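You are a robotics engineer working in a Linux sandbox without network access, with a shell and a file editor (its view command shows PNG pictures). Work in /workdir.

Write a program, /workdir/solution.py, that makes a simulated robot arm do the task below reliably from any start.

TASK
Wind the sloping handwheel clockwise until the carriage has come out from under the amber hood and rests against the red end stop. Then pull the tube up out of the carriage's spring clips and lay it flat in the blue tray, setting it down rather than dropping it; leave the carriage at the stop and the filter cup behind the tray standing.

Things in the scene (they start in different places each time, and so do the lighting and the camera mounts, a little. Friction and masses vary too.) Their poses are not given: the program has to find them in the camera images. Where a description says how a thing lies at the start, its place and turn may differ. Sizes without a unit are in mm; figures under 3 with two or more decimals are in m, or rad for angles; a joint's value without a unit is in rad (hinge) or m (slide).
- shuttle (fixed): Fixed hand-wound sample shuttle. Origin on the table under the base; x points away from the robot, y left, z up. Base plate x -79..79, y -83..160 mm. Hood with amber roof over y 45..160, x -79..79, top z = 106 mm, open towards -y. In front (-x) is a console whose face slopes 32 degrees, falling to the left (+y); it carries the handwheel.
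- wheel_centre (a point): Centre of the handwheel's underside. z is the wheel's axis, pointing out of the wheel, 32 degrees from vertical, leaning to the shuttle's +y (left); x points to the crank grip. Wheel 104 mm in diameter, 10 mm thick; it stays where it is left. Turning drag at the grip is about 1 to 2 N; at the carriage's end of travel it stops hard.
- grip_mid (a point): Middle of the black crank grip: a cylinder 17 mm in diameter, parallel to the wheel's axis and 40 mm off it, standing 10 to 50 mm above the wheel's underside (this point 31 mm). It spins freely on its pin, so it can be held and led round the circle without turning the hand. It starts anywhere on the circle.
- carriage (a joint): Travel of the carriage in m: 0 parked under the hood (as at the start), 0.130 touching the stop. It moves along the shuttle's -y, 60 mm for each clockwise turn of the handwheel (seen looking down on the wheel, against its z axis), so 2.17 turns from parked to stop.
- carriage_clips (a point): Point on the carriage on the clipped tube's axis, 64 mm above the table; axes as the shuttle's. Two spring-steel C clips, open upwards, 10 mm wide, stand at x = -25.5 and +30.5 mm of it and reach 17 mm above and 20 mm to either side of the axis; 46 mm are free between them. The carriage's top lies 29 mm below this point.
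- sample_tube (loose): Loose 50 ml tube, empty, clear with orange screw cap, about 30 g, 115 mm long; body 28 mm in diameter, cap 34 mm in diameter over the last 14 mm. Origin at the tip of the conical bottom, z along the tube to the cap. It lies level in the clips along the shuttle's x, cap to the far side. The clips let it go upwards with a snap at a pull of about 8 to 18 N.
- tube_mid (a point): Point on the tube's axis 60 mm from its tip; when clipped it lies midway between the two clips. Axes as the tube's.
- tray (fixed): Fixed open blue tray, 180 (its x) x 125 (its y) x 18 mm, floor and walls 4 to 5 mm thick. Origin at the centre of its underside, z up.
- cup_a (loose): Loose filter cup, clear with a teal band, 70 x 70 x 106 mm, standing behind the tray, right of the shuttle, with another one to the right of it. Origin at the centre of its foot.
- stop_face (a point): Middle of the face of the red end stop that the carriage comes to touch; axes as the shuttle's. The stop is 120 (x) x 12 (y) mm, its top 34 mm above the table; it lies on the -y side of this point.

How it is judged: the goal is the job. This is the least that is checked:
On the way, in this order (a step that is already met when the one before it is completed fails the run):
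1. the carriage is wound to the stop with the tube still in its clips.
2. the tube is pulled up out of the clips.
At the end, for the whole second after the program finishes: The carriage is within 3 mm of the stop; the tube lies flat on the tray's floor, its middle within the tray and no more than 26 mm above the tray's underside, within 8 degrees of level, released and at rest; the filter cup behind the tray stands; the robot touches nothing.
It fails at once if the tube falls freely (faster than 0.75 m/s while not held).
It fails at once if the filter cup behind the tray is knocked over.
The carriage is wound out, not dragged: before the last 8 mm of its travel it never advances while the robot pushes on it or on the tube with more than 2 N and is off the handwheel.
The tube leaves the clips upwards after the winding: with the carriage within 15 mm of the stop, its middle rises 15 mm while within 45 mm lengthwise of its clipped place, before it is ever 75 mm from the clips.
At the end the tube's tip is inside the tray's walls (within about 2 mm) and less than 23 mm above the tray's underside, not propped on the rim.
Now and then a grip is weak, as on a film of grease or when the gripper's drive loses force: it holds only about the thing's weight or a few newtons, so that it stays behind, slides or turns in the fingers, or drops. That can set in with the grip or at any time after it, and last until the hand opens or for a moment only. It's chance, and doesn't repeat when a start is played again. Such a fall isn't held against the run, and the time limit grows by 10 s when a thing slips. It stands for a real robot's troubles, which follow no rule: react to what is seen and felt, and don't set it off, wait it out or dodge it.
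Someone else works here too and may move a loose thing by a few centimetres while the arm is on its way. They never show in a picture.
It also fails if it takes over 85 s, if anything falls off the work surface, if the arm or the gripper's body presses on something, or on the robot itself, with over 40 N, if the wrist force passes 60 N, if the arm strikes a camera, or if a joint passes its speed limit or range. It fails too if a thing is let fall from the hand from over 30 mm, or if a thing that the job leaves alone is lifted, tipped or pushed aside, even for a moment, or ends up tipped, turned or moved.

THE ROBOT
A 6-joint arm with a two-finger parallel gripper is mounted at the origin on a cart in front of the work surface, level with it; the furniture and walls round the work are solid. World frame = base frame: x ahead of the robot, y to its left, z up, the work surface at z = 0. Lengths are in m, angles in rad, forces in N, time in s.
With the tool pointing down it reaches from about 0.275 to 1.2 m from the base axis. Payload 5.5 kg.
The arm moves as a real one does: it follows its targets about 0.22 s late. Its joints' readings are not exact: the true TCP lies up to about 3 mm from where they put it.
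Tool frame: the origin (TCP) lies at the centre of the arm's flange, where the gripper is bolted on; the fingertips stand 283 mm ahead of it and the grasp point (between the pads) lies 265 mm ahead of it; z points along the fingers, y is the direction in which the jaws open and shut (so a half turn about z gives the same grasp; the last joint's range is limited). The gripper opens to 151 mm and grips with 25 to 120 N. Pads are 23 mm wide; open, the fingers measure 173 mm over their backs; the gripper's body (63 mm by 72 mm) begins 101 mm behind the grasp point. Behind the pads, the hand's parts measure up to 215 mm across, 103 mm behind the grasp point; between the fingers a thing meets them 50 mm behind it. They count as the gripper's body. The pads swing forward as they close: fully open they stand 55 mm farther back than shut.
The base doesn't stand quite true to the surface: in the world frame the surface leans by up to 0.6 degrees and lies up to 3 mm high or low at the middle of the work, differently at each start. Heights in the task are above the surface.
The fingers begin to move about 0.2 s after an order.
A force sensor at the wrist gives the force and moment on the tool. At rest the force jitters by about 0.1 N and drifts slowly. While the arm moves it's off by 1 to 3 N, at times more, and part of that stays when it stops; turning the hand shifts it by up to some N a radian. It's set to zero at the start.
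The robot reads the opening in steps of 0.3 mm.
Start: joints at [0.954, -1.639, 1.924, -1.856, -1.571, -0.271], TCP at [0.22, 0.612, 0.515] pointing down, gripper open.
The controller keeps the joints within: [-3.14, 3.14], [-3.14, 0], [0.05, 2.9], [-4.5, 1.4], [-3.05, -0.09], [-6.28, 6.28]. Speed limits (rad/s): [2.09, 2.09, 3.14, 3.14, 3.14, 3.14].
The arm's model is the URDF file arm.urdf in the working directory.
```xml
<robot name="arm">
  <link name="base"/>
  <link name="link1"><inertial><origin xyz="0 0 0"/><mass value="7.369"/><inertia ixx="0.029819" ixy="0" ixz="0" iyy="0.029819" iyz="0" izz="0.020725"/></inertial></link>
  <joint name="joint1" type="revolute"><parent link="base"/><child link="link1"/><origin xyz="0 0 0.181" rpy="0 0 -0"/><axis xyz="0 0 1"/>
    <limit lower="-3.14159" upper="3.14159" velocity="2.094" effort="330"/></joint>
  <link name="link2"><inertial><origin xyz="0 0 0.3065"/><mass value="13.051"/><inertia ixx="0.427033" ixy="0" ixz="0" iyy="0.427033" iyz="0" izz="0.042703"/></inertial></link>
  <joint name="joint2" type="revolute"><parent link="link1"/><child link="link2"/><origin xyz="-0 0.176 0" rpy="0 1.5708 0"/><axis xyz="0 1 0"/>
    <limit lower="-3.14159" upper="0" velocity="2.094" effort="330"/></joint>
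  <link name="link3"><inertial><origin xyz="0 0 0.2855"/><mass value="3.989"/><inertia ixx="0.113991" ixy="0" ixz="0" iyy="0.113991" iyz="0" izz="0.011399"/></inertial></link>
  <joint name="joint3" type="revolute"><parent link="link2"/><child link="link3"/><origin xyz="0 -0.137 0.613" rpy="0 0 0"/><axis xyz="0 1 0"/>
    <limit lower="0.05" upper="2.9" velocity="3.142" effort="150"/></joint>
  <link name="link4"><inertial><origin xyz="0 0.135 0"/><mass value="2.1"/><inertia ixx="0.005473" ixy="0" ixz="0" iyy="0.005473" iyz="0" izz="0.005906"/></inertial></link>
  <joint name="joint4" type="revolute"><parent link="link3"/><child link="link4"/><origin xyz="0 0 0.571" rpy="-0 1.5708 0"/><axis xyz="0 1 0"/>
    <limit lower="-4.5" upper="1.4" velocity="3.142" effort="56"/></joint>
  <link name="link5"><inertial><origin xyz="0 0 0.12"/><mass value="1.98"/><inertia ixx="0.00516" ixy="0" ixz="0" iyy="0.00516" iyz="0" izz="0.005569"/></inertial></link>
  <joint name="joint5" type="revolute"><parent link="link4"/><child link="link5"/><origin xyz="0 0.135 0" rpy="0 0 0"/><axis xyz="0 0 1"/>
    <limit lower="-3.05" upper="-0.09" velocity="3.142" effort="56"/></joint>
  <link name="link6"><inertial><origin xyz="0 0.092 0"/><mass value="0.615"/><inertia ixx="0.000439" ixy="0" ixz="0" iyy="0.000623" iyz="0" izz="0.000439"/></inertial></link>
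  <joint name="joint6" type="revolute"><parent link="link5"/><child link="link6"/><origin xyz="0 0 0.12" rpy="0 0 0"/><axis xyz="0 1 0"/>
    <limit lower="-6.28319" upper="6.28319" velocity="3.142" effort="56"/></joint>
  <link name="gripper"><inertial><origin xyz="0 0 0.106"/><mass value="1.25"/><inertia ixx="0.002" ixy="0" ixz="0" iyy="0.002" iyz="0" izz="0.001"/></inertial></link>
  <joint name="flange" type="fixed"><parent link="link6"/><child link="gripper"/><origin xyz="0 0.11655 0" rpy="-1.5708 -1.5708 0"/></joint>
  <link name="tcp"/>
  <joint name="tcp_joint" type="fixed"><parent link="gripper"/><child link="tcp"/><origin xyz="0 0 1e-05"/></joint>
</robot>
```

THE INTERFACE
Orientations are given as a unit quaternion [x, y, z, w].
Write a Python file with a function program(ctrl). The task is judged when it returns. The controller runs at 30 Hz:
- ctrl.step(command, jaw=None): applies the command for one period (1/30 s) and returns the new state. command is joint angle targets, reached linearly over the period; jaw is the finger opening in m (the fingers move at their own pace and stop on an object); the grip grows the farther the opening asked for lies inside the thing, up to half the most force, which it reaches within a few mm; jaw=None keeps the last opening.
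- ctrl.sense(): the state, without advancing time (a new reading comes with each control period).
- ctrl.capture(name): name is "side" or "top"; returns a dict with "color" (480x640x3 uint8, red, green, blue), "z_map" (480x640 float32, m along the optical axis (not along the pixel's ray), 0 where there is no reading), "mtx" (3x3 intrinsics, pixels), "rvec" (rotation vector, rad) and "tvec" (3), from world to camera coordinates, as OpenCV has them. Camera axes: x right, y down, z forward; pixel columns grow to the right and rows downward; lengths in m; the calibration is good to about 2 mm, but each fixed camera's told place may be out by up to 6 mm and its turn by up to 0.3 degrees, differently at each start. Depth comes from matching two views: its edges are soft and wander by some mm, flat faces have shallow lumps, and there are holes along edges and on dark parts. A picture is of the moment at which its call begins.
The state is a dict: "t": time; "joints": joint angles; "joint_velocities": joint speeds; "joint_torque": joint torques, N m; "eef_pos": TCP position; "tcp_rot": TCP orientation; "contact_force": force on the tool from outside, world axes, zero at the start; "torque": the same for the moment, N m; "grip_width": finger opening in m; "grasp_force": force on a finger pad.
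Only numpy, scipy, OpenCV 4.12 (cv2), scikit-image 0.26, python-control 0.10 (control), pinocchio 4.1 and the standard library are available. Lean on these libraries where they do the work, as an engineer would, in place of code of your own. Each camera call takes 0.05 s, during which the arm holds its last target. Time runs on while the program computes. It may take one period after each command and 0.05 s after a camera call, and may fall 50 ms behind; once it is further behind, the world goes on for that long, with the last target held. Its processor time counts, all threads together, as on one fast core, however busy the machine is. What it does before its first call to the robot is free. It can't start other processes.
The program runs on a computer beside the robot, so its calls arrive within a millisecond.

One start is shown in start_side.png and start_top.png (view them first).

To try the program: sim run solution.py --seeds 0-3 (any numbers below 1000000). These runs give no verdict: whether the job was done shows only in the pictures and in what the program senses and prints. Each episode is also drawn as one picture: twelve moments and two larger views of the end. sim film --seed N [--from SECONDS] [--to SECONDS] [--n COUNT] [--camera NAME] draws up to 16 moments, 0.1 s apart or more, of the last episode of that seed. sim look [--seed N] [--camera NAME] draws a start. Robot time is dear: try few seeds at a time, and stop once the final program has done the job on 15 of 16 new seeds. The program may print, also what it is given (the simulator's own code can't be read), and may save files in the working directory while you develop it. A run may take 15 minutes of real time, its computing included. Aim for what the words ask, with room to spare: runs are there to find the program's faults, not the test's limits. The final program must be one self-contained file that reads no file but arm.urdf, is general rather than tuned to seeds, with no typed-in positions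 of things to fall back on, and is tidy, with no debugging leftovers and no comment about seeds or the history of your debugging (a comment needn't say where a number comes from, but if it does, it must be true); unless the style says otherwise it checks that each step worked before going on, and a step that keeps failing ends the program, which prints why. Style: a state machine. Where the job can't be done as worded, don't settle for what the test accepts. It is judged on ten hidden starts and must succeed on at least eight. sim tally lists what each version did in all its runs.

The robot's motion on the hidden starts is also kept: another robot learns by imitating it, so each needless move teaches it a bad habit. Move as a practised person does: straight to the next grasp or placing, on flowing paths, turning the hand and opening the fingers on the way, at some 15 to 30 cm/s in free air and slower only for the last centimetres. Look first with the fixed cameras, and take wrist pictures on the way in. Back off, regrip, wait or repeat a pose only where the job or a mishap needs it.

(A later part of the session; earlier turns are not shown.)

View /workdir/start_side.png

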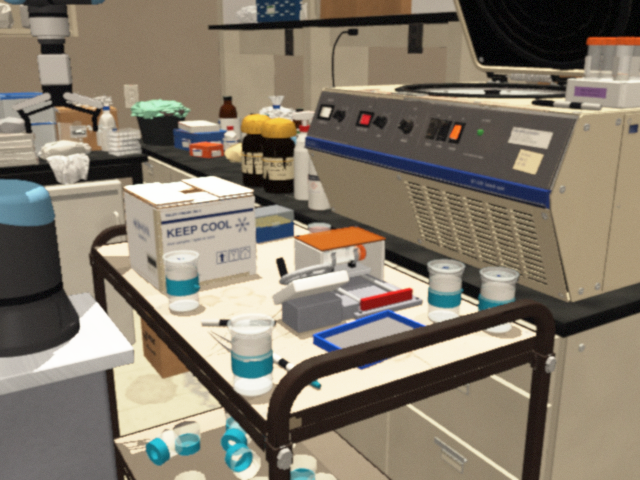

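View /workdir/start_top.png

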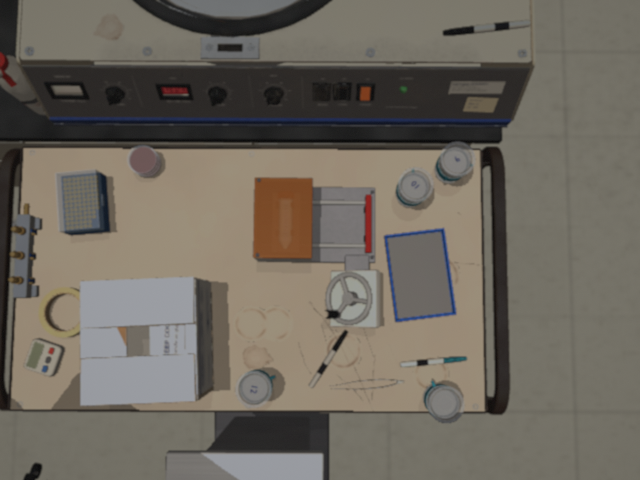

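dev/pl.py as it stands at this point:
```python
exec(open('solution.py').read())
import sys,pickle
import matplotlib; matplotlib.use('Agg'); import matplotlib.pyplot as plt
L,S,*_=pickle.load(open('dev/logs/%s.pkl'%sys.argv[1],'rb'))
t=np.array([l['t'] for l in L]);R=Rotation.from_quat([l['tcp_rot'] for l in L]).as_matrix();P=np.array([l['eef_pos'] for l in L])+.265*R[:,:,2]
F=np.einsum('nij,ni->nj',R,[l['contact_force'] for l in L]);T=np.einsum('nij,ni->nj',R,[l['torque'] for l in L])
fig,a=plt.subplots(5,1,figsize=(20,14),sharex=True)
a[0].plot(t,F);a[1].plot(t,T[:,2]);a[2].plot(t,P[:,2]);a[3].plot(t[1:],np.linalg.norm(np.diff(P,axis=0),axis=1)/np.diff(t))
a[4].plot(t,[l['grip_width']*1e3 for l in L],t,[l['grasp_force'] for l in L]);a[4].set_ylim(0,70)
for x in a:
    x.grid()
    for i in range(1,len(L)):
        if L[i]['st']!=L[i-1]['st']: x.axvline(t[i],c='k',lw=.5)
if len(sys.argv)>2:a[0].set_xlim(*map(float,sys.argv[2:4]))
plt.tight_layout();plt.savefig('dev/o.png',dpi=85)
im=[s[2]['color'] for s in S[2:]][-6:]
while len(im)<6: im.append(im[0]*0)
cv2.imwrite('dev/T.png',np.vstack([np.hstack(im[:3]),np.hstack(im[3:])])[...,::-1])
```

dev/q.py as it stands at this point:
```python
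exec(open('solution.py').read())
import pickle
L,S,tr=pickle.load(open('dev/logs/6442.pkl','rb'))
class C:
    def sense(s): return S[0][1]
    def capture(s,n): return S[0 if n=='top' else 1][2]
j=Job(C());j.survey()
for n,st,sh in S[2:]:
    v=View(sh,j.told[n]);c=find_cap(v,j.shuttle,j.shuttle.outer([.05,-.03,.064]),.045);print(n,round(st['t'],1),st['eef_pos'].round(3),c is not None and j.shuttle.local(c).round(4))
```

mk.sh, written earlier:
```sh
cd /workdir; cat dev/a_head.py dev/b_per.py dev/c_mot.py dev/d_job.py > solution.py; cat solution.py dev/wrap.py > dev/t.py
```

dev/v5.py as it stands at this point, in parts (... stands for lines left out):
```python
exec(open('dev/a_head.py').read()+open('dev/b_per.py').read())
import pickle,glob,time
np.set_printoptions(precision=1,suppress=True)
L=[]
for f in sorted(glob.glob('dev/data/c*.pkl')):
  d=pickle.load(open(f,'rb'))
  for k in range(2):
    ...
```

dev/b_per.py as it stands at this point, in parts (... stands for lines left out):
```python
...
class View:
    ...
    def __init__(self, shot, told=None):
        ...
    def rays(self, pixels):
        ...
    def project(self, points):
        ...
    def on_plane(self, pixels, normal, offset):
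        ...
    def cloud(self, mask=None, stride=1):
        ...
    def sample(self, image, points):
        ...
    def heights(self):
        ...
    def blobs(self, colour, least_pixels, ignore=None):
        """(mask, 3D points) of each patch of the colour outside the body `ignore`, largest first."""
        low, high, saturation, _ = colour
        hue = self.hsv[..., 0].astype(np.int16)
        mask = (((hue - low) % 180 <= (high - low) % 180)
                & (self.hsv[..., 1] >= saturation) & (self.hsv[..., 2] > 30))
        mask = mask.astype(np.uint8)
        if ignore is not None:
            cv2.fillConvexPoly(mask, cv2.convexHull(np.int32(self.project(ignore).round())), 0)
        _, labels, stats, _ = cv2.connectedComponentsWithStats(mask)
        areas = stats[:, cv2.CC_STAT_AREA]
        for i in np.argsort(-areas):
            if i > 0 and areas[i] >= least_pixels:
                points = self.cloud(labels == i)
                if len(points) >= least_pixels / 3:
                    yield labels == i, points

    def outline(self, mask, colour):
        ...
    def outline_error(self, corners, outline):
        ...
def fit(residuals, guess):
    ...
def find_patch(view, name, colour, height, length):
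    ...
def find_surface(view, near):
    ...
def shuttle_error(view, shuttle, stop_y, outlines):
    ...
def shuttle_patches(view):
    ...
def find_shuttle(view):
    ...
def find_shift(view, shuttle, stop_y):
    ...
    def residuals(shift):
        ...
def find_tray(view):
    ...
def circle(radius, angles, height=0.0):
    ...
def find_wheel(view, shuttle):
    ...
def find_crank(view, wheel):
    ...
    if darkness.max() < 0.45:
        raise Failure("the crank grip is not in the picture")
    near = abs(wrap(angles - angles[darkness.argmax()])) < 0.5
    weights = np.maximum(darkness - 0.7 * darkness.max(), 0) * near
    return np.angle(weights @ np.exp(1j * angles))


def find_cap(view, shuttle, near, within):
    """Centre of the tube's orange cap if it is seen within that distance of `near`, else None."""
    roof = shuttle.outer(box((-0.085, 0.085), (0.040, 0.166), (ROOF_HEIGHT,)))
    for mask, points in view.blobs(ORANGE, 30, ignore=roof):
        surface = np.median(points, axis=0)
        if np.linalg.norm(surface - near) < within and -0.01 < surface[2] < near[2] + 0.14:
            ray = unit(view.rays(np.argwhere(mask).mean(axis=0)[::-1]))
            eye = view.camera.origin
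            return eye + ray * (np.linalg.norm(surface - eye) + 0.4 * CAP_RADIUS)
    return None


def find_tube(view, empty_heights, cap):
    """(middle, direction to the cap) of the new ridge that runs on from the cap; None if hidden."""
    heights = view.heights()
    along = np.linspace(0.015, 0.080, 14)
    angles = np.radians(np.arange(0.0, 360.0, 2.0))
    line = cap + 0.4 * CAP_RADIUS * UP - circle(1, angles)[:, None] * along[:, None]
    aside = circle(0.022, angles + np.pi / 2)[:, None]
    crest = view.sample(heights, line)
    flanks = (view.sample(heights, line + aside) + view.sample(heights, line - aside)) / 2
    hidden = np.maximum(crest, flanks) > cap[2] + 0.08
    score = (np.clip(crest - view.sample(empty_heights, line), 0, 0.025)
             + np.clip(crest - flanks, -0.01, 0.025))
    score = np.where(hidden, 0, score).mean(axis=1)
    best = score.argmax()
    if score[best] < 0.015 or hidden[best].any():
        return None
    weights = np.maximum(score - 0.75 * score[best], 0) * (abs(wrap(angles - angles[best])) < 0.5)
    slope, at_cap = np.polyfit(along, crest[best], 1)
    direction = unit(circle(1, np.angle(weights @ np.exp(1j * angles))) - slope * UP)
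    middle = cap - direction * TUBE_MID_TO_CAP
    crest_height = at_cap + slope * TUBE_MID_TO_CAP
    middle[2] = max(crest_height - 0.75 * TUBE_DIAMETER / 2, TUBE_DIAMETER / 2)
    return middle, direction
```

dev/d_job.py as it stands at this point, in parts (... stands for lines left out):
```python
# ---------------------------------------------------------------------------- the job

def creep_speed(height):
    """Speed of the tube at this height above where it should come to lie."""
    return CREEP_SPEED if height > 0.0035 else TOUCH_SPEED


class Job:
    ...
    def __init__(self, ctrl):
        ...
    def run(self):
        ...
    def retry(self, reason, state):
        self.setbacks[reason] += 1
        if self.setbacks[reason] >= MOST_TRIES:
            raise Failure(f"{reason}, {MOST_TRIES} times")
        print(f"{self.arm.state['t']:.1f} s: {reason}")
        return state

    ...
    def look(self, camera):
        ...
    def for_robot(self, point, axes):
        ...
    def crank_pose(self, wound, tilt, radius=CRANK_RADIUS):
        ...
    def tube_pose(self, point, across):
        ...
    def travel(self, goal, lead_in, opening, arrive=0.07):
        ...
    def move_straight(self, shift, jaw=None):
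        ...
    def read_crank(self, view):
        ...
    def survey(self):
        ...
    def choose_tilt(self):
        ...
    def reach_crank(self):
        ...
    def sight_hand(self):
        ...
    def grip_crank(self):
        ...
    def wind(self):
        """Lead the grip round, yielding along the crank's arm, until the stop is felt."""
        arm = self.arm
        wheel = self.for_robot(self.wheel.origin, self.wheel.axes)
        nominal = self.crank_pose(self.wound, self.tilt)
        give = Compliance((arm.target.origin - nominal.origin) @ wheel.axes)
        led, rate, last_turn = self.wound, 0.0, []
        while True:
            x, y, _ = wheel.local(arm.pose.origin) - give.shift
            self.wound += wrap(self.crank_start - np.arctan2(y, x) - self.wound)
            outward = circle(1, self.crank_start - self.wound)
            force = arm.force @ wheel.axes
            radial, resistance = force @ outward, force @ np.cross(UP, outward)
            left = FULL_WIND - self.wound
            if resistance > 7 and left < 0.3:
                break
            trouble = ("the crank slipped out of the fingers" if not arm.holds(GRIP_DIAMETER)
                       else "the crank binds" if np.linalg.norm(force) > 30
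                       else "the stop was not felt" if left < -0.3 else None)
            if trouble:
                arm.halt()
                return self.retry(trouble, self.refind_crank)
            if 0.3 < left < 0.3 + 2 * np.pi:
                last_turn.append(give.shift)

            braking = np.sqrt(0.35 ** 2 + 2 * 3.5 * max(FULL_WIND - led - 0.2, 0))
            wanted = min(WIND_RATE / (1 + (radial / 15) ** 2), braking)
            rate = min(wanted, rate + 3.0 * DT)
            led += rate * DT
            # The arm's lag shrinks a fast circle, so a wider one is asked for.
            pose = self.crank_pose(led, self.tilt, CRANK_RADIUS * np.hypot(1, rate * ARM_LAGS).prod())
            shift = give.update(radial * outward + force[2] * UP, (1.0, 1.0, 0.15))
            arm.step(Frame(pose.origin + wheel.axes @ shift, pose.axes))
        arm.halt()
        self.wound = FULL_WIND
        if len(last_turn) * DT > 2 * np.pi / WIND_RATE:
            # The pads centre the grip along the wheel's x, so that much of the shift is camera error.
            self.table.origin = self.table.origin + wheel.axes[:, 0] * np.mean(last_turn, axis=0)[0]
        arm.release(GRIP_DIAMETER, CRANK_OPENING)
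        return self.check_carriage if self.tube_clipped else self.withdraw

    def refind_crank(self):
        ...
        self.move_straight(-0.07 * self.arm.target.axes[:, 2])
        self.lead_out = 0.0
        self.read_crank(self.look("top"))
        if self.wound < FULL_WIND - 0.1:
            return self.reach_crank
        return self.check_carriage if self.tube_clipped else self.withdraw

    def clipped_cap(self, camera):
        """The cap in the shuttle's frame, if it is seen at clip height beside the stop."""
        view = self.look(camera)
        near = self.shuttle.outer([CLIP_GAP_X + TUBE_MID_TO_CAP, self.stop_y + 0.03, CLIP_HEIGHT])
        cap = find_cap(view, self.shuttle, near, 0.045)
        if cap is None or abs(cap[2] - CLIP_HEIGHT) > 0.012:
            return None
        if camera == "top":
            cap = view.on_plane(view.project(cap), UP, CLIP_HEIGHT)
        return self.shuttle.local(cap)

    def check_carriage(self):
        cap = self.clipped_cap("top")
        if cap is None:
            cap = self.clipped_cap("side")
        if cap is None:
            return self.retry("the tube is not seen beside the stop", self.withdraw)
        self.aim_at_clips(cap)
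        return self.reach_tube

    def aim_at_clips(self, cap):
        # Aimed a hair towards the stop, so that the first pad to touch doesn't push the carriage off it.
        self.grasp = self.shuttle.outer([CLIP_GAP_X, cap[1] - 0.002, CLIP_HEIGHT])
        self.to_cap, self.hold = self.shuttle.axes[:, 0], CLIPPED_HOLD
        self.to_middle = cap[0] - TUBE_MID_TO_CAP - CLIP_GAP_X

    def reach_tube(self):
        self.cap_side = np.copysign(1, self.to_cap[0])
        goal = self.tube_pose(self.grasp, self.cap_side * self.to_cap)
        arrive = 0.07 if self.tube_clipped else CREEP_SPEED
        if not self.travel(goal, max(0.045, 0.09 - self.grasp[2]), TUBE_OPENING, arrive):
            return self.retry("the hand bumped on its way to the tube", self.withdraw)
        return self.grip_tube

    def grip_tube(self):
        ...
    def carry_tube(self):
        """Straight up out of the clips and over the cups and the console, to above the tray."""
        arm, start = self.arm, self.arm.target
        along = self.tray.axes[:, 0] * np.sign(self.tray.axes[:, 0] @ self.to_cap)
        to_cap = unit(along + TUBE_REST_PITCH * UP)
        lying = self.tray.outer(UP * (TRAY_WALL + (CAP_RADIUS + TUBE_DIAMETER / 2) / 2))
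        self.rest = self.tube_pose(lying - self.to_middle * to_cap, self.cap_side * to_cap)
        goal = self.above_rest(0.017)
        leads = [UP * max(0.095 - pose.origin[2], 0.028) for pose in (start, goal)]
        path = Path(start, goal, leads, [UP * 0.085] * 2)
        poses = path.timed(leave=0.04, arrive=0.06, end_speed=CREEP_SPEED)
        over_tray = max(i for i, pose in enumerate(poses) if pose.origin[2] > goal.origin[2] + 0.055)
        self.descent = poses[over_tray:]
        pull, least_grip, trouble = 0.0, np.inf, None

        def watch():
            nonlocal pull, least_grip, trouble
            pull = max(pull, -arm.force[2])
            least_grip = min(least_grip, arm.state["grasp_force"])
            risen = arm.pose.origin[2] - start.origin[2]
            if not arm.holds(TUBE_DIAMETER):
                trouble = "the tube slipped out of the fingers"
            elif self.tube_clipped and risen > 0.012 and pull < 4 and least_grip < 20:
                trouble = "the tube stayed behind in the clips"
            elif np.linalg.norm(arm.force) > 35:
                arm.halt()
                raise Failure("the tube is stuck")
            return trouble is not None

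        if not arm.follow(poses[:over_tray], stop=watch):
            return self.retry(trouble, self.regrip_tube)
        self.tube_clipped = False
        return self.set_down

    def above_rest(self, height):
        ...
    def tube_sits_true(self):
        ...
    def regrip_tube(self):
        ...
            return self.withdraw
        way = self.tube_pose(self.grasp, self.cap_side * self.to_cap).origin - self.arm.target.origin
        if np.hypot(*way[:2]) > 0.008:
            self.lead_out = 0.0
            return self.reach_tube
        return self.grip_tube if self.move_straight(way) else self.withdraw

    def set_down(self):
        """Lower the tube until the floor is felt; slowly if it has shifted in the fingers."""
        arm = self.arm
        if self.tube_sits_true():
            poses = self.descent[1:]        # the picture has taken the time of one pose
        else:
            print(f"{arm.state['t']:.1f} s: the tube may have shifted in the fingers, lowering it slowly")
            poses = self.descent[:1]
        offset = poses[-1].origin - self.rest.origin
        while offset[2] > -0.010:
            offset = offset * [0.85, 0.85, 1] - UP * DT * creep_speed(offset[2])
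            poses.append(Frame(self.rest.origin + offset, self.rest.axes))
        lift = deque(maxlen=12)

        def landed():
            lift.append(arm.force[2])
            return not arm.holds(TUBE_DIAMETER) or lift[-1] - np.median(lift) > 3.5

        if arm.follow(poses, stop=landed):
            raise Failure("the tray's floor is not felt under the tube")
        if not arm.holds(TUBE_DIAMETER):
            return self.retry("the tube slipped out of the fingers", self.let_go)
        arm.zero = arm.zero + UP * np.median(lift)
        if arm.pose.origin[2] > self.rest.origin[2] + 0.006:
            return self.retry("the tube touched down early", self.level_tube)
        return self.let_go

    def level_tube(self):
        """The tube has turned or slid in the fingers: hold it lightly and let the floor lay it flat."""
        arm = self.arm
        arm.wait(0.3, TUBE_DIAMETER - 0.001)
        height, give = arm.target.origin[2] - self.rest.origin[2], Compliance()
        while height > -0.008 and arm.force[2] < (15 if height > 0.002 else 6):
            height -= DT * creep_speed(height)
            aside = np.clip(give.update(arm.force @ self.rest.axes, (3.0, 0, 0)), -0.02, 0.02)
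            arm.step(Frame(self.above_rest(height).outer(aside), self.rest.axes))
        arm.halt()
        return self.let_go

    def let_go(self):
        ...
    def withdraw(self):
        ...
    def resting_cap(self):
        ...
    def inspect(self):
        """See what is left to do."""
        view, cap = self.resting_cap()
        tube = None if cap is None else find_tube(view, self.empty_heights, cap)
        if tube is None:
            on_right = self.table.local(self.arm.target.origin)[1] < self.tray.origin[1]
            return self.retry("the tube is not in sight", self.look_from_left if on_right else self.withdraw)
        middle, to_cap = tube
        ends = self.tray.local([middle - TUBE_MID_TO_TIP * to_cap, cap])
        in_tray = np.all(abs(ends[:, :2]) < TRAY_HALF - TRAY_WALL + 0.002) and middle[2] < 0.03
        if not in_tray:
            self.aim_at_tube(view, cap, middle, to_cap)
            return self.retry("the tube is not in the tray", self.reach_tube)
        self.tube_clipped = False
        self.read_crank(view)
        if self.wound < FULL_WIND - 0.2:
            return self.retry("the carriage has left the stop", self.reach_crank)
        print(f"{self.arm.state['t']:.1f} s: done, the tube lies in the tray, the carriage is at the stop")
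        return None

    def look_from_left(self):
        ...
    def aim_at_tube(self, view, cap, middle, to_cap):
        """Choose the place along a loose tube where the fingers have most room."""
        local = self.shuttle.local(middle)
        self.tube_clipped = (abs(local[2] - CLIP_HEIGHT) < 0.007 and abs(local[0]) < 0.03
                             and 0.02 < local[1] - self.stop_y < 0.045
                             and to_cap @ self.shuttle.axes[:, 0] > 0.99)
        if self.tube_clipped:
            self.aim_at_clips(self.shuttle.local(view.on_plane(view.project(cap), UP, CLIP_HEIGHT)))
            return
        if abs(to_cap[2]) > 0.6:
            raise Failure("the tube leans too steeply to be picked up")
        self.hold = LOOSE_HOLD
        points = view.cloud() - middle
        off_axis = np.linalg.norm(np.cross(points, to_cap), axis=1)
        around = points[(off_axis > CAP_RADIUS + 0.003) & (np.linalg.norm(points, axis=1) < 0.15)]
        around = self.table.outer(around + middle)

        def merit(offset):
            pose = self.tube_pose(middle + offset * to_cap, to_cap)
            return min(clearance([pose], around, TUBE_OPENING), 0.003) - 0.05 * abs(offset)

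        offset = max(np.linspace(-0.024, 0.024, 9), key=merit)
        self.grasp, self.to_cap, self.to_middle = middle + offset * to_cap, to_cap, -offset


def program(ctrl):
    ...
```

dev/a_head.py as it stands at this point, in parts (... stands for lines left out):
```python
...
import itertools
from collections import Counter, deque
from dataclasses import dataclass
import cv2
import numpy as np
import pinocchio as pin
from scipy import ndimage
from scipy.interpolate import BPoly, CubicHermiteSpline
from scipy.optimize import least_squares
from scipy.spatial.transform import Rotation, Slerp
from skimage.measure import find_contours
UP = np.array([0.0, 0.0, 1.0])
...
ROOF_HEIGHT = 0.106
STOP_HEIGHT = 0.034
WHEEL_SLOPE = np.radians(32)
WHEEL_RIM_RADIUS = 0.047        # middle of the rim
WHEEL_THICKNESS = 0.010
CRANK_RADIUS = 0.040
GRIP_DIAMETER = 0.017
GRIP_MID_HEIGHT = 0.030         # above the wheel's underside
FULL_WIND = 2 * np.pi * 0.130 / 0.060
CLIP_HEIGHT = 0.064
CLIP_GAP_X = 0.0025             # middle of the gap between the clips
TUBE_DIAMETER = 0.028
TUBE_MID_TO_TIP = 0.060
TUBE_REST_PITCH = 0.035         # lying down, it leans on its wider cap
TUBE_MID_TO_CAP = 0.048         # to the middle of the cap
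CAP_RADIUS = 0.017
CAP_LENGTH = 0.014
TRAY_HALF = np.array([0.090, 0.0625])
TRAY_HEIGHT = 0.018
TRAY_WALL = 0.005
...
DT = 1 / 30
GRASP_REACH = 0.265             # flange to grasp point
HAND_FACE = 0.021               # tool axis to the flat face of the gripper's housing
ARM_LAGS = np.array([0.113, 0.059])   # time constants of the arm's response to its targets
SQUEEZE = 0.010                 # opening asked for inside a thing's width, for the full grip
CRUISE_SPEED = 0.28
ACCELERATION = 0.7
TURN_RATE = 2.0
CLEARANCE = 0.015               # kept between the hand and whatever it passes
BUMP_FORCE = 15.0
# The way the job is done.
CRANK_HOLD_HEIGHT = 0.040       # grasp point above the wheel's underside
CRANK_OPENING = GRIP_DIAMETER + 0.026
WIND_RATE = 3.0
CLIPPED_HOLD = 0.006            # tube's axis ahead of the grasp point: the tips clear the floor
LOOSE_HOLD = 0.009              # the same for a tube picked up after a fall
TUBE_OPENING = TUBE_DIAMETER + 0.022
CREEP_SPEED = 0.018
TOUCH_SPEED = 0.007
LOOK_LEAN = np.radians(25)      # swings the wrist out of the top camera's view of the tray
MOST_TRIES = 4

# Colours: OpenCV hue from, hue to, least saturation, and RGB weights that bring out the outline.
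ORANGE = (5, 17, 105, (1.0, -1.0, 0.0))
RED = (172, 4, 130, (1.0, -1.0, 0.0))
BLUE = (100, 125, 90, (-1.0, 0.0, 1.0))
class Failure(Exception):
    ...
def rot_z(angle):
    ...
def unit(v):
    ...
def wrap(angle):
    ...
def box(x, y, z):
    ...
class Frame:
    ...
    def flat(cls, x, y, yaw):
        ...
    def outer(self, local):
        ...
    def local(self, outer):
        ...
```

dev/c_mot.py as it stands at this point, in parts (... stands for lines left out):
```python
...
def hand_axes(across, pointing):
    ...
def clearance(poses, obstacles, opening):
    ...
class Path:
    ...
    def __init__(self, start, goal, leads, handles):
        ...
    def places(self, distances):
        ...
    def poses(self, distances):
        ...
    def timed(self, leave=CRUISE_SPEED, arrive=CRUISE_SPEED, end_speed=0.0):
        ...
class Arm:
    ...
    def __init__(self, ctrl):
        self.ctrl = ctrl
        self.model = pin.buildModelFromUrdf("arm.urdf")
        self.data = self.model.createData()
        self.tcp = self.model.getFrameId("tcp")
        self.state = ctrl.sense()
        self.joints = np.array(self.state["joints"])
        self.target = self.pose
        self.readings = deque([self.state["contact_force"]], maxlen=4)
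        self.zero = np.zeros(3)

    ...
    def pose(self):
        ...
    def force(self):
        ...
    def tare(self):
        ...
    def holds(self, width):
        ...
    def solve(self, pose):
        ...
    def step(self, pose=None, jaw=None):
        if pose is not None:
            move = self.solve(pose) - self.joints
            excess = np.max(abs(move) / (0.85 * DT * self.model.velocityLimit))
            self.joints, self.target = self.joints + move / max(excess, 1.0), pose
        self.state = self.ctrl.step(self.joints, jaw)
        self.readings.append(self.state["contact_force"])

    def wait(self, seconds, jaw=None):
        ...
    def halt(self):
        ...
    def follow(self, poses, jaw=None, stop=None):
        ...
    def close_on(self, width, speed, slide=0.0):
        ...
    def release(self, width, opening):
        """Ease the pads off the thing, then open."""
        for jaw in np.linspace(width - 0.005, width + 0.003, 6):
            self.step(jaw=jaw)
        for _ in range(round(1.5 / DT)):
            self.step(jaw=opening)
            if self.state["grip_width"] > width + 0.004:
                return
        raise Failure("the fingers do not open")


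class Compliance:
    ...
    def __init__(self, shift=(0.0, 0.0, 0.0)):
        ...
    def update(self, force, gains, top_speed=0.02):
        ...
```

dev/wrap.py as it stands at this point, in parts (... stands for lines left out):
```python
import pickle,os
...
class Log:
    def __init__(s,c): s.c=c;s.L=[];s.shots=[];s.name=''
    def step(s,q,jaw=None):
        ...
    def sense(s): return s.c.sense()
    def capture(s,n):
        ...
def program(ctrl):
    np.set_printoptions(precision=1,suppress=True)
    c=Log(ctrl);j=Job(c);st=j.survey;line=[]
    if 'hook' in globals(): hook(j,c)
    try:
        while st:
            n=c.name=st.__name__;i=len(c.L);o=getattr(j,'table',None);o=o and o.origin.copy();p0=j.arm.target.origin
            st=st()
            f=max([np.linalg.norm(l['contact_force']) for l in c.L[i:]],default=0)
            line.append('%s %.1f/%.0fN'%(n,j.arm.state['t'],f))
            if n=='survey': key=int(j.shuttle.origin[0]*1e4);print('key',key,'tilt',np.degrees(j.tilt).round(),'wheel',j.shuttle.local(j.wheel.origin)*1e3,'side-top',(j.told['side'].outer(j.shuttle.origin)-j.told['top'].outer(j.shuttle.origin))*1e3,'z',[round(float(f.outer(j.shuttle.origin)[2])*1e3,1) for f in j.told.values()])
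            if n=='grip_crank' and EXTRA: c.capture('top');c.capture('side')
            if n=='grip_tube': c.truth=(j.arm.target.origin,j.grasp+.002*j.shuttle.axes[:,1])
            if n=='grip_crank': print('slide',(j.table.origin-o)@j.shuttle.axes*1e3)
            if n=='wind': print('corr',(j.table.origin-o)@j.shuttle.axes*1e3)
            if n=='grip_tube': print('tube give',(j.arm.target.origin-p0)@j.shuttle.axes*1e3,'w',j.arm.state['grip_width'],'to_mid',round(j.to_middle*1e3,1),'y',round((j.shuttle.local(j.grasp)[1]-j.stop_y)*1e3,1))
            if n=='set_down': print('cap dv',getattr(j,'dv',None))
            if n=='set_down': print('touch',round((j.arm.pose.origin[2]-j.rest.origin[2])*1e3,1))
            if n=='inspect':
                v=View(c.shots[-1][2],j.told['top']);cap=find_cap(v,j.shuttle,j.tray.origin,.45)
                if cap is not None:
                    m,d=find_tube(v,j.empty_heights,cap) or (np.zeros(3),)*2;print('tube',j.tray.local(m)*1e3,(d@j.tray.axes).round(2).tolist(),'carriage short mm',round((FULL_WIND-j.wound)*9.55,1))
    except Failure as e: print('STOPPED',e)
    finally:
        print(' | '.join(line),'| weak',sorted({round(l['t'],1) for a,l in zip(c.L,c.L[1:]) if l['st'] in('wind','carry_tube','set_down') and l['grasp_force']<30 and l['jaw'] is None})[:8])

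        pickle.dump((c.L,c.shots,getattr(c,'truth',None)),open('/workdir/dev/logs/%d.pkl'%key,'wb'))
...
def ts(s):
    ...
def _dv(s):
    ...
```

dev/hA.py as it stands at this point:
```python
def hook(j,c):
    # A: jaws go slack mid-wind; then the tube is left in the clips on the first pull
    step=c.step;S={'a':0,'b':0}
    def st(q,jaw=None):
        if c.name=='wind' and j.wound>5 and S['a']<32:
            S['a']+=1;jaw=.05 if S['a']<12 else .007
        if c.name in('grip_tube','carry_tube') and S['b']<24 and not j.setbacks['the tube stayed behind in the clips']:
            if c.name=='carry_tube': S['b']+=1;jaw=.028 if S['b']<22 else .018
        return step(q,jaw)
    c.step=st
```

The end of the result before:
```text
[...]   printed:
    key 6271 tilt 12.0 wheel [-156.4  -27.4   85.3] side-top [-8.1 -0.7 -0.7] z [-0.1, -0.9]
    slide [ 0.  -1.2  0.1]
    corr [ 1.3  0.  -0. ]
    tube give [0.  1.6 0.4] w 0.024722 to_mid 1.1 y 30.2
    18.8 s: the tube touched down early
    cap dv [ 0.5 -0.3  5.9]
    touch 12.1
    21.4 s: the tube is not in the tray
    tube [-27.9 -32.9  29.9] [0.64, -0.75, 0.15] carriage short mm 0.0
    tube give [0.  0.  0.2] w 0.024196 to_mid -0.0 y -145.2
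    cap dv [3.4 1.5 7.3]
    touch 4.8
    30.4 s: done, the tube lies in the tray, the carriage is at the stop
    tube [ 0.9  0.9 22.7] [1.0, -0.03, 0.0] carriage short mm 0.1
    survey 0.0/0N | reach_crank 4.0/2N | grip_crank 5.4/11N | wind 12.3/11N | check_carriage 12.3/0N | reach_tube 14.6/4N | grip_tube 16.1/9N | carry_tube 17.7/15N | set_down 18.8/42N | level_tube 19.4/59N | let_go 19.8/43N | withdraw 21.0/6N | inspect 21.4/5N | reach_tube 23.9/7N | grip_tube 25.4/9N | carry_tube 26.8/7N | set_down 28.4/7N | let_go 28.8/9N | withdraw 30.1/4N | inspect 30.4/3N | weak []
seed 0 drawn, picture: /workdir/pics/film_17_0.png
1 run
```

```bash
cd /workdir; python3 dev/pl.py 6271 17 21; cp dev/o.png dev/o2.png; python3 dev/pl.py 6306 5 26; sed -i 's/6442/6306/' dev/q.py; cat >> dev/q.py <<'E'
im=[s[2]['color'][190:340,280:460] for s in S[2:] if s[0]=='side']
cv2.imwrite('dev/T.png',cv2.resize(np.hstack(im),None,fx=3,fy=3)[...,::-1])
E
python3 dev/q.py
```

View /workdir/dev/o2.png

View /workdir/dev/o.png

View /workdir/dev/T.png

```text
top 4.4 [0.479 0.032 0.329] False
top 12.6 [0.517 0.018 0.336] [ 0.0521 -0.03    0.0655]
side 17.9 [ 0.609 -0.199  0.407] False
top 19.6 [ 0.508 -0.517  0.423] [ 0.0516 -0.0295  0.0662]
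top 19.9 [ 0.507 -0.52   0.423] [ 0.0515 -0.0293  0.0665]
side 24.6 [ 0.633 -0.175  0.349] [0.079  0.0025 0.055 ]
top 26.4 [ 0.508 -0.517  0.423] [ 0.0519 -0.0298  0.0675]
top 26.7 [ 0.507 -0.52   0.423] [ 0.0521 -0.0298  0.0662]
side 31.8 [ 0.518 -0.286  0.401] False
top 35.8 [ 0.506 -0.516  0.422] False
top 36.1 [ 0.506 -0.52   0.423] False
```

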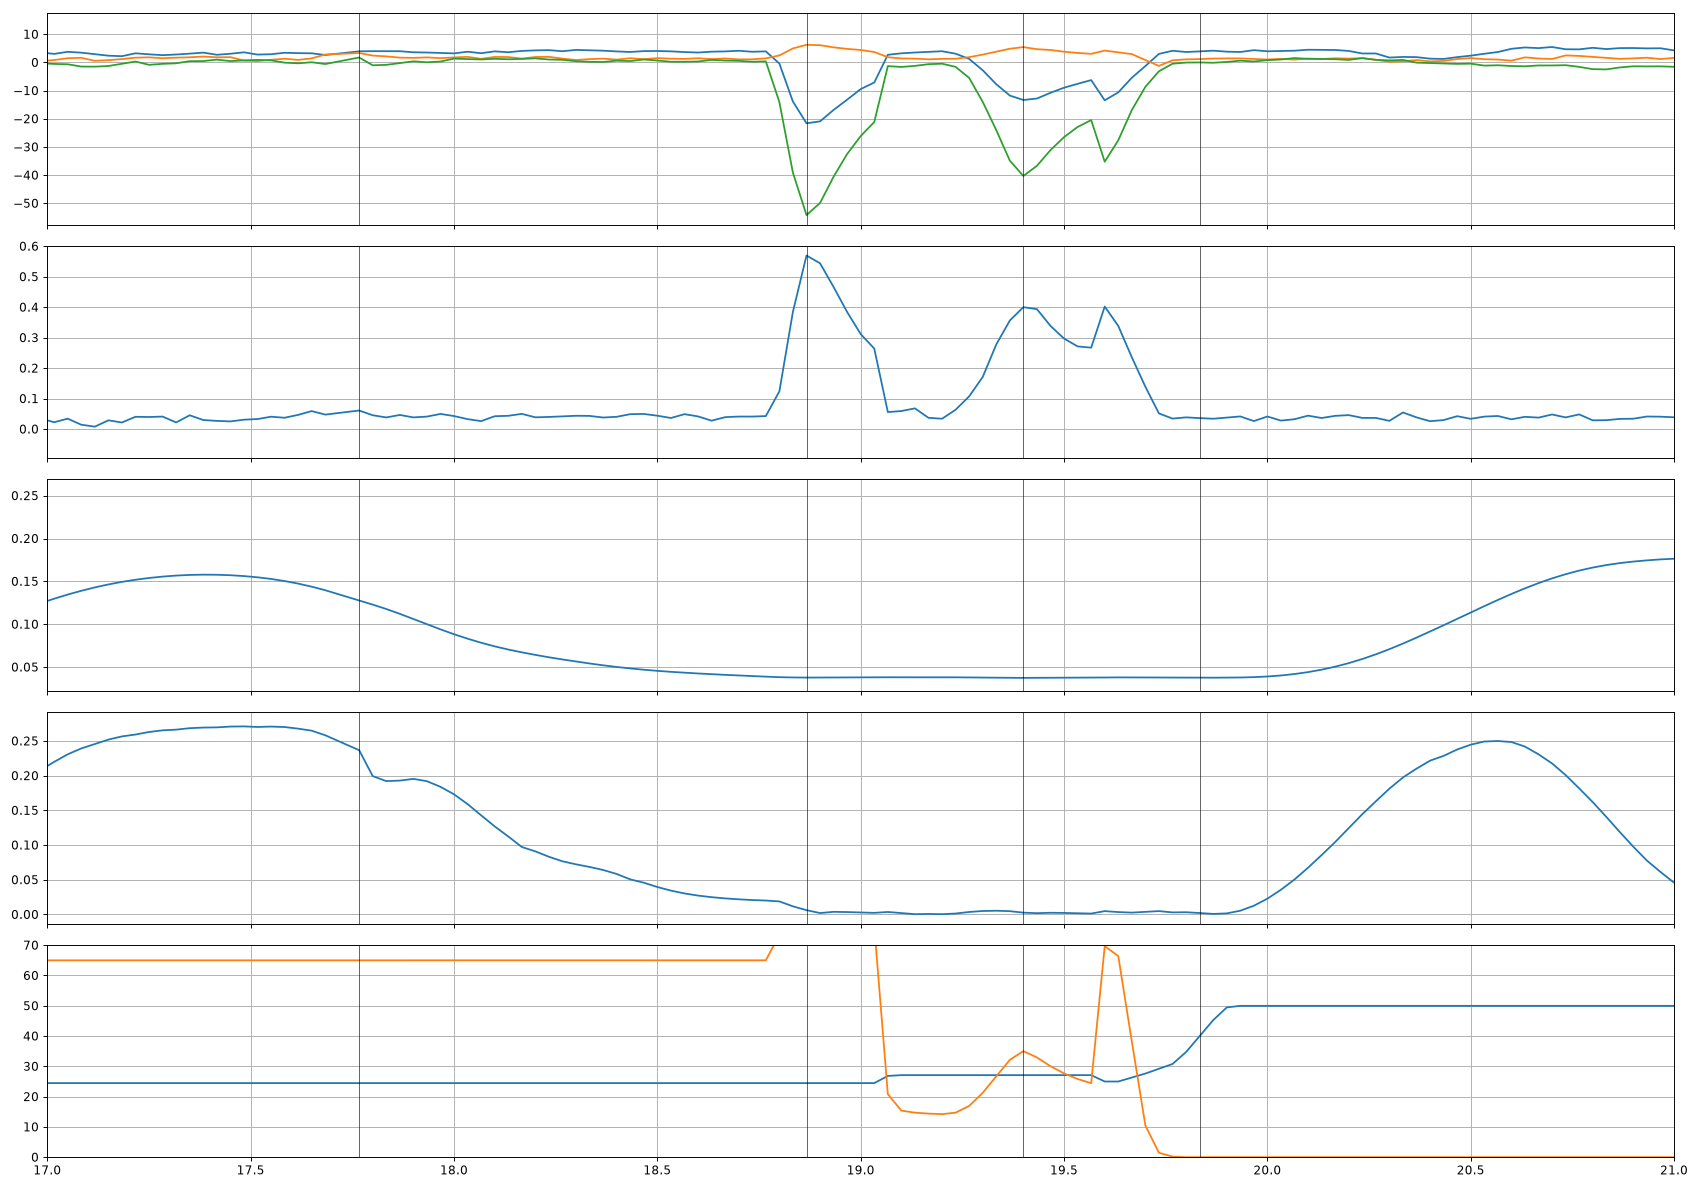

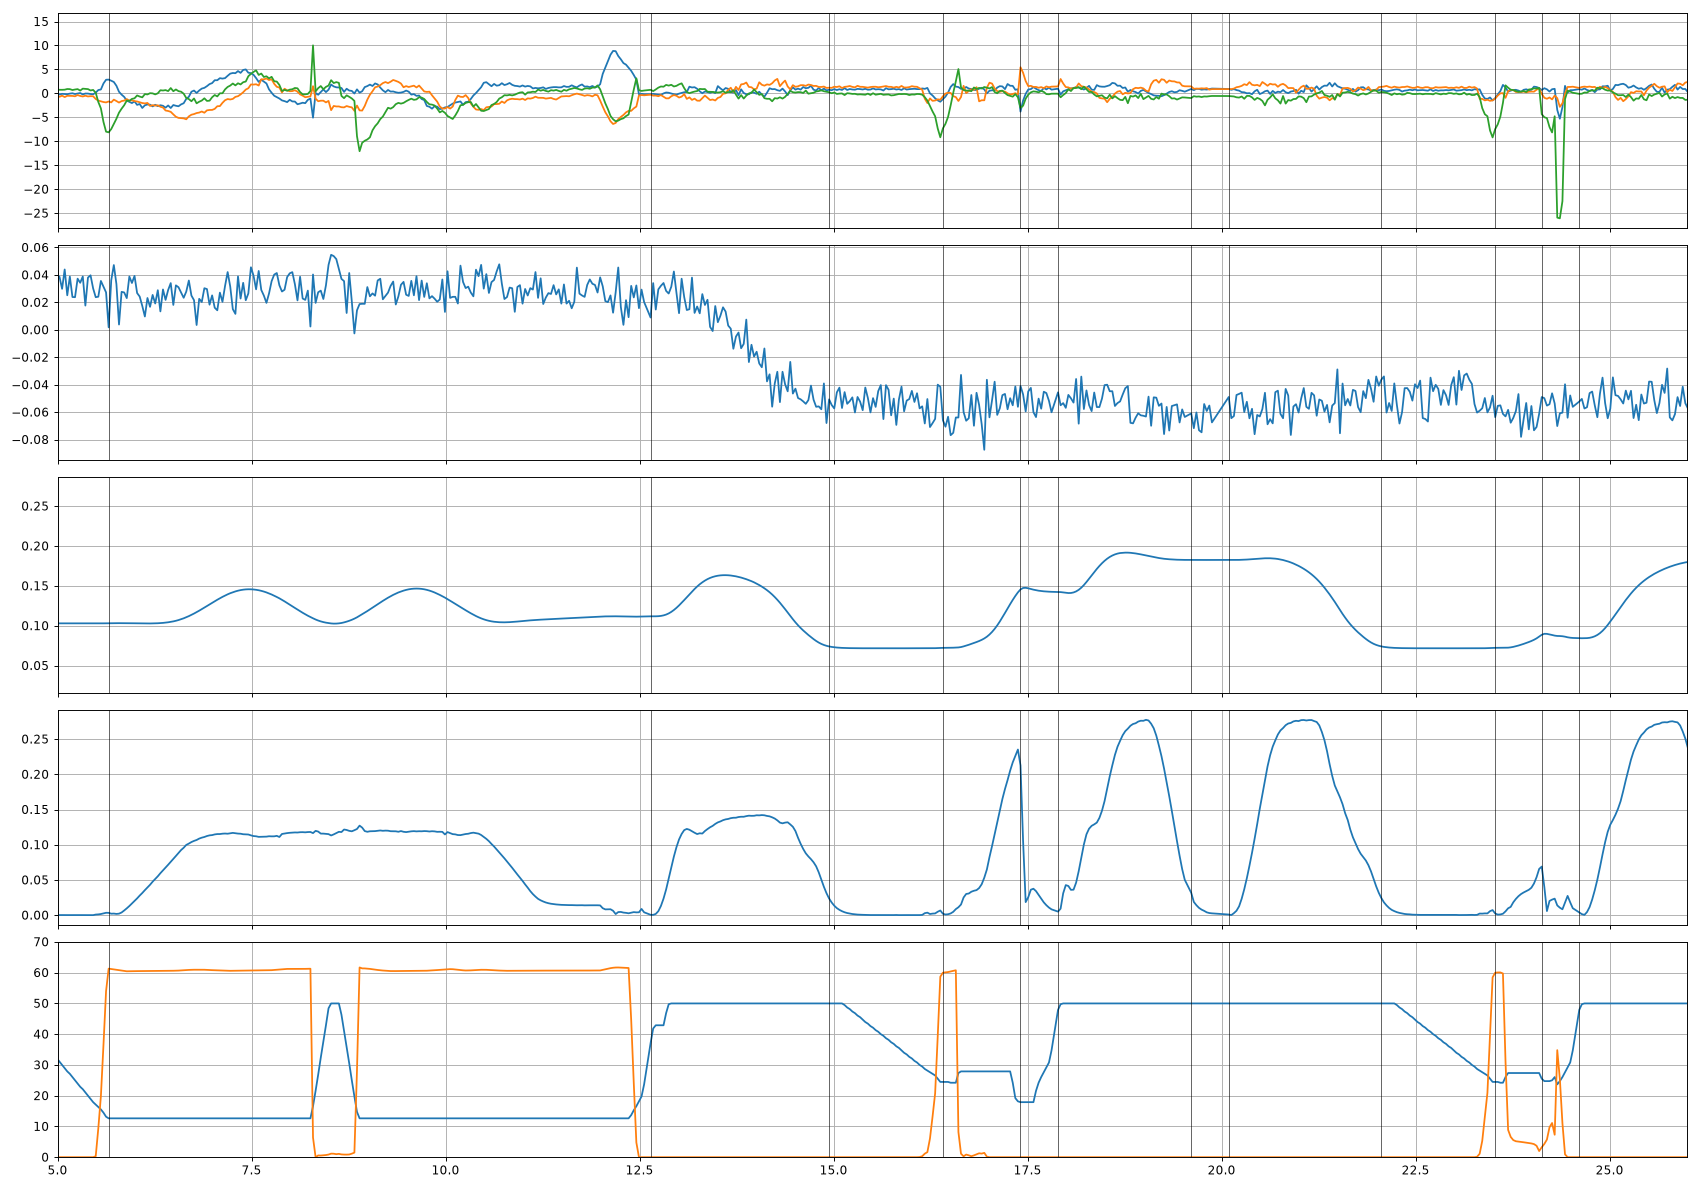

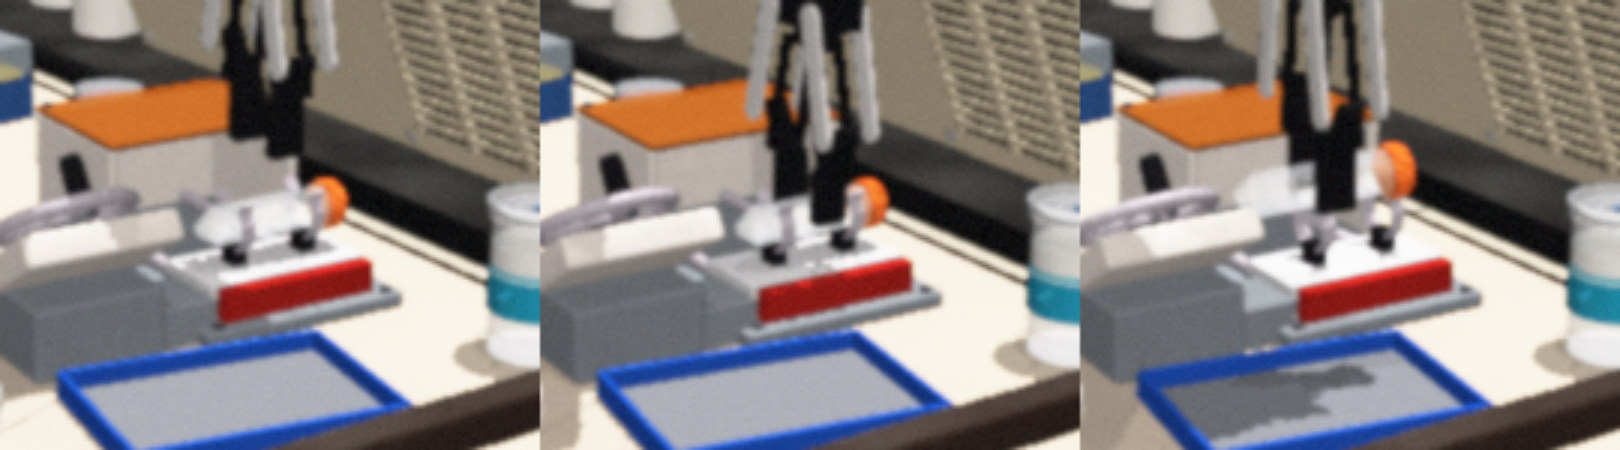

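```bash
cd /workdir; python3 - <<'E'
exec(open('dev/ed.py').read())
between('dev/b_per.py','def find_cap','def find_tube','''def cap_patches(view, shuttle):
    """(middle pixel, middle 3D point) of each orange patch other than the hood's roof."""
    roof = shuttle.outer(box((-0.085, 0.085), (0.040, 0.166), (ROOF_HEIGHT,)))
    for mask, points in view.blobs(ORANGE, 30, ignore=roof):
        yield np.argwhere(mask).mean(axis=0)[::-1], np.median(points, axis=0)


def find_cap(view, shuttle, near, within):
    """Centre of the tube's cap if it is seen from above within that distance of `near`, else None."""
    for pixel, surface in cap_patches(view, shuttle):
        if np.linalg.norm(surface - near) < within and -0.01 < surface[2] < ROOF_HEIGHT + 0.04:
            return view.on_plane(pixel, UP, surface[2] - 0.4 * CAP_RADIUS)
    return None


def cap_is_at(view, shuttle, point):
    """Whether the cap appears at the point; depth is not used, being poor on it from the side."""
    metres_per_pixel = view.camera.local(point)[2] / view.mtx[0, 0]
    return any(np.all(abs(pixel - view.project(point)) * metres_per_pixel < (0.014, 0.007))
               for pixel, _ in cap_patches(view, shuttle))


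''')
sub('dev/b_per.py',[("if len(points) >= least_pixels / 3:","if len(points) >= least_pixels / 5:")])
f='dev/d_job.py'
between(f,'    def clipped_cap','    def reach_tube','''    def check_carriage(self):
        view = self.look("top")
        near = self.shuttle.outer([CLIP_GAP_X + TUBE_MID_TO_CAP, self.stop_y + 0.03, CLIP_HEIGHT])
        cap = find_cap(view, self.shuttle, near, 0.035)
        if cap is None or abs(cap[2] - CLIP_HEIGHT) > 0.015:
            return self.retry("the tube is not seen beside the stop", self.withdraw)
        self.aim_at_clips(view, cap)
        return self.reach_tube

    def aim_at_clips(self, view, cap):
        x, y, _ = self.shuttle.local(view.on_plane(view.project(cap), UP, CLIP_HEIGHT))
        # A hair towards the stop, so that the first pad to touch doesn't push the carriage off it.
        self.grasp = self.shuttle.outer([CLIP_GAP_X, y - 0.0015, CLIP_HEIGHT])
        self.to_cap, self.hold = self.shuttle.axes[:, 0], CLIPPED_HOLD
        self.to_middle = x - TUBE_MID_TO_CAP - CLIP_GAP_X

''')
between(f,'        pull, least_grip, trouble =','    def set_down','''        height, lifted, slid = start.origin[2], 0.0, 0.0
        for pose in poses[:over_tray]:
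            arm.step(pose)
            rise, height = arm.pose.origin[2] - height, arm.pose.origin[2]
            if self.tube_clipped and lifted < 0.005 and arm.state["grasp_force"] < 20:
                slid += rise
            else:
                lifted += rise
            if slid > 0.006:
                return self.retry("the tube stayed behind in the clips", self.regrip_tube)
            if not arm.holds(TUBE_DIAMETER):
                return self.retry("the tube slipped out of the fingers", self.regrip_tube)
            if np.linalg.norm(arm.force) > 35:
                arm.halt()
                raise Failure("the tube is stuck")
        self.tube_clipped = False
        return self.set_down

    def above_rest(self, height):
        return Frame(self.rest.origin + height * UP, self.rest.axes)

    def regrip_tube(self):
        """Go back down if the tube is still in the clips; else look for it."""
        self.arm.release(TUBE_DIAMETER, TUBE_OPENING)
        cap = self.grasp + self.to_cap * (self.to_middle + TUBE_MID_TO_CAP)
        if not (self.tube_clipped and cap_is_at(self.look("side"), self.shuttle, cap)):
            return self.withdraw
        way = self.tube_pose(self.grasp, self.cap_side * self.to_cap).origin - self.arm.target.origin
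        if np.hypot(*way[:2]) > 0.006:
            self.lead_out = 0.0
            return self.reach_tube
        return self.grip_tube if self.move_straight(way) else self.withdraw

''')
between(f,'        if self.tube_sits_true():','        lift = deque','''        cap = arm.pose.outer([self.cap_side * (self.to_middle + TUBE_MID_TO_CAP), 0, self.hold])
        if cap_is_at(self.look("side"), self.shuttle, self.table.local(cap)):
            poses, speed = self.descent[1:], CREEP_SPEED    # the picture took the time of one pose
        else:
            self.report("the tube may have shifted in the fingers, lowering it slowly")
            poses, speed = self.descent[:1], CAREFUL_SPEED
        offset = poses[-1].origin - self.rest.origin
        while offset[2] > -0.010:
            offset = offset * [0.85, 0.85, 1] - UP * DT * (speed if offset[2] > 0.0035 else TOUCH_SPEED)
            poses.append(Frame(self.rest.origin + offset, self.rest.axes))
''')
between(f,'def creep_speed','class Job','')
between(f,'        arm.wait(0.3, TUBE_DIAMETER - 0.001)','        arm.halt()\n        return self.let_go','''        arm.wait(0.4, TUBE_DIAMETER - 0.0005)
        height, give = arm.target.origin[2] - self.rest.origin[2], Compliance()
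        while height > -0.008 and arm.force[2] < (12 if height > 0.002 else 5):
            height -= DT * (CAREFUL_SPEED if arm.force[2] < 4 else TOUCH_SPEED / 2)
            aside = np.clip(give.update(arm.force @ self.rest.axes, (3.0, 0, 0)), -0.02, 0.02)
            arm.step(Frame(self.above_rest(height).outer(aside), self.rest.axes))
''')
sub(f,[("self.aim_at_clips(self.shuttle.local(view.on_plane(view.project(cap), UP, CLIP_HEIGHT)))","self.aim_at_clips(view, cap)"),
('''        print(f"{self.arm.state['t']:.1f} s: {reason}")
        return state
''','''        self.report(reason)
        return state

    def report(self, news):
        print(f"{self.arm.state['t']:.1f} s: {news}")
'''),
('''print(f"{self.arm.state['t']:.1f} s: done, the tube lies in the tray, the carriage is at the stop")''','self.report("done: the tube lies in the tray and the carriage is at the stop")'),
("TRAY_WALL + 0.002) and","TRAY_WALL - 0.002) and"),("resistance > 7 and left < 0.3","resistance > 7 and left < 0.25"),
("        arm.halt()\n        self.wound = FULL_WIND\n","        arm.halt()\n"),
("abs(local[2] - CLIP_HEIGHT) < 0.007","abs(local[2] - CLIP_HEIGHT) < 0.008"),("> 0.99)","> 0.98)")])
sub('dev/a_head.py',[("CREEP_SPEED = 0.018\n","CREEP_SPEED = 0.018\nCAREFUL_SPEED = 0.012\n")])
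sub('dev/c_mot.py',[("np.linspace(width - 0.005, width + 0.003, 6)","np.linspace(max(self.jaw, width - 0.004), width + 0.003, 6)"),
("        self.state = self.ctrl.step(self.joints, jaw)","        self.jaw = self.jaw if jaw is None else jaw\n        self.state = self.ctrl.step(self.joints, jaw)"),
("        self.target = self.pose\n","        self.target, self.jaw = self.pose, self.state[\"grip_width\"]\n")])
s=open('dev/wrap.py').read();s=s[:s.index('_ts=Job')].replace("            if n=='set_down': print('cap dv',getattr(j,'dv',None))\n","").replace("*1e3)\n            if n=='grip_tube': print","*1e3,'left',round(FULL_WIND-j.wound,2))\n            if n=='grip_tube': print").replace('+.002*j','+.0015*j');open('dev/wrap.py','w').write(s)
E
cat > dev/hA.py <<'E'
def hook(j,c):
    # crank reported lost mid-wind; tube left in the clips on the first pull; tube turned in hand later
    step=c.step;S={'a':0,'b':0}
    def st(q,jaw=None):
        if c.name=='carry_tube' and not j.setbacks['the tube stayed behind in the clips'] and S['b']<24:
            S['b']+=1;jaw=.028 if S['b']<22 else .018
        if c.name=='grip_tube' and S['b']==0 and jaw<.0275: jaw=max(jaw,.0255)
        r=step(q,jaw)
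        if c.name=='wind' and j.wound>5 and not S['a']: S['a']=1;r=dict(r,grip_width=.007)
        return r
    c.step=st
E
cat > dev/hC.py <<'E'
def hook(j,c):
    # tube taken 22 degrees askew in the fingers; carriage reported off the stop afterwards
    tp=j.tube_pose;rc=j.read_crank;S={'n':0}
    def pose(p,a):
        f=tp(p,a)
        if c.name=='reach_tube' and not S['n']:
            f=Frame(f.origin,f.axes@Rotation.from_rotvec([0,.38,0]).as_matrix())
        return f
    j.tube_pose=pose
    def read(v):
        rc(v);S['n']+=1
        if S['n']==1: j.wound-=.22
    j.read_crank=read
E
sh dev/mk.sh; cat dev/t.py dev/hA.py > dev/tA.py; cat dev/t.py dev/hC.py > dev/tC.py
sim run dev/tA.py --seeds 7; sim run dev/tC.py --seeds 8
```

```text
seed 7: ran (31.96 s, 0.66 s of it while the program computed)
  peaks (forces smoothed over 0.04 s; joint_speed as a share of its limit): {'wrist_N': 12.2, 'joint_speed': 0.45}
  printed:
    key 6554 tilt 32.0 wheel [-153.6  -29.3   87.8] side-top [-3.4  7.2 -1.8] z [1.7, -0.1]
    slide [-0.  -6.8  1.2]
    8.2 s: the crank slipped out of the fingers
    corr [0. 0. 0.] left 8.49
    slide [ 0.   0.2 -0. ]
    corr [-0.1  0.  -0. ] left -0.12
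    tube give [-0.   1.7  0.5] w 0.0263 to_mid 1.7 y 31.2
    22.4 s: the tube stayed behind in the clips
    tube give [-0.   1.6  0.4] w 0.024458999999999998 to_mid 1.7 y 31.2
    touch 0.6
    30.5 s: done: the tube lies in the tray and the carriage is at the stop
    tube [ 0.3  1.  22.1] [0.99, -0.01, 0.1] carriage short mm -0.8
    survey 0.0/0N | reach_crank 4.3/2N | grip_crank 5.6/8N | wind 8.2/9N | refind_crank 9.7/7N | reach_crank 10.9/2N | grip_crank 12.2/9N | wind 17.4/13N | check_carriage 17.4/0N | reach_tube 19.7/3N | grip_tube 22.0/5N | carry_tube 22.4/4N | regrip_tube 23.5/3N | grip_tube 25.0/11N | carry_tube 26.4/13N | set_down 28.4/8N | let_go 28.8/10N | withdraw 30.1/3N | inspect 30.5/2N | weak []
seed 7 drawn, picture: /workdir/pics/film_18_7.png
1 run
seed 8: ran (31.44 s, 0.71 s of it while the program computed)
  peaks (forces smoothed over 0.04 s; joint_speed as a share of its limit): {'wrist_N': 13.06, 'joint_speed': 0.44}; upsets: ['cup_a was moved 16 mm at 24.9 s']
  printed:
    key 6720 tilt 24.0 wheel [-154.5  -27.7   87.6] side-top [ 4.2 -3.4 -7.2] z [2.1, -5.1]
    slide [ 0.  -1.1  0.1]
    corr [ 0.3  0.  -0. ] left -0.04
    tube give [-0.2  4.7  0.5] w 0.024458999999999998 to_mid 2.7 y 30.4
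    16.4 s: the tube stayed behind in the clips
    tube give [-0.1  4.7  0.3] w 0.024458999999999998 to_mid 2.7 y 30.4
    20.5 s: the tube may have shifted in the fingers, lowering it slowly
    25.6 s: the tube touched down early
    touch 18.3
    29.8 s: done: the tube lies in the tray and the carriage is at the stop
    tube [-3.  -1.8 22.6] [1.0, -0.01, 0.07] carriage short mm 1.9
    survey 0.0/0N | reach_crank 4.1/2N | grip_crank 5.4/8N | wind 12.1/14N | check_carriage 12.1/0N | reach_tube 14.5/3N | grip_tube 15.9/8N | carry_tube 16.4/6N | regrip_tube 17.6/13N | grip_tube 19.0/8N | carry_tube 20.5/14N | set_down 25.6/8N | level_tube 27.7/10N | let_go 28.2/10N | withdraw 29.5/5N | inspect 29.8/2N | weak [16.1, 16.2, 16.3, 16.4]
seed 8 drawn, picture: /workdir/pics/film_19_8.png
1 run
```

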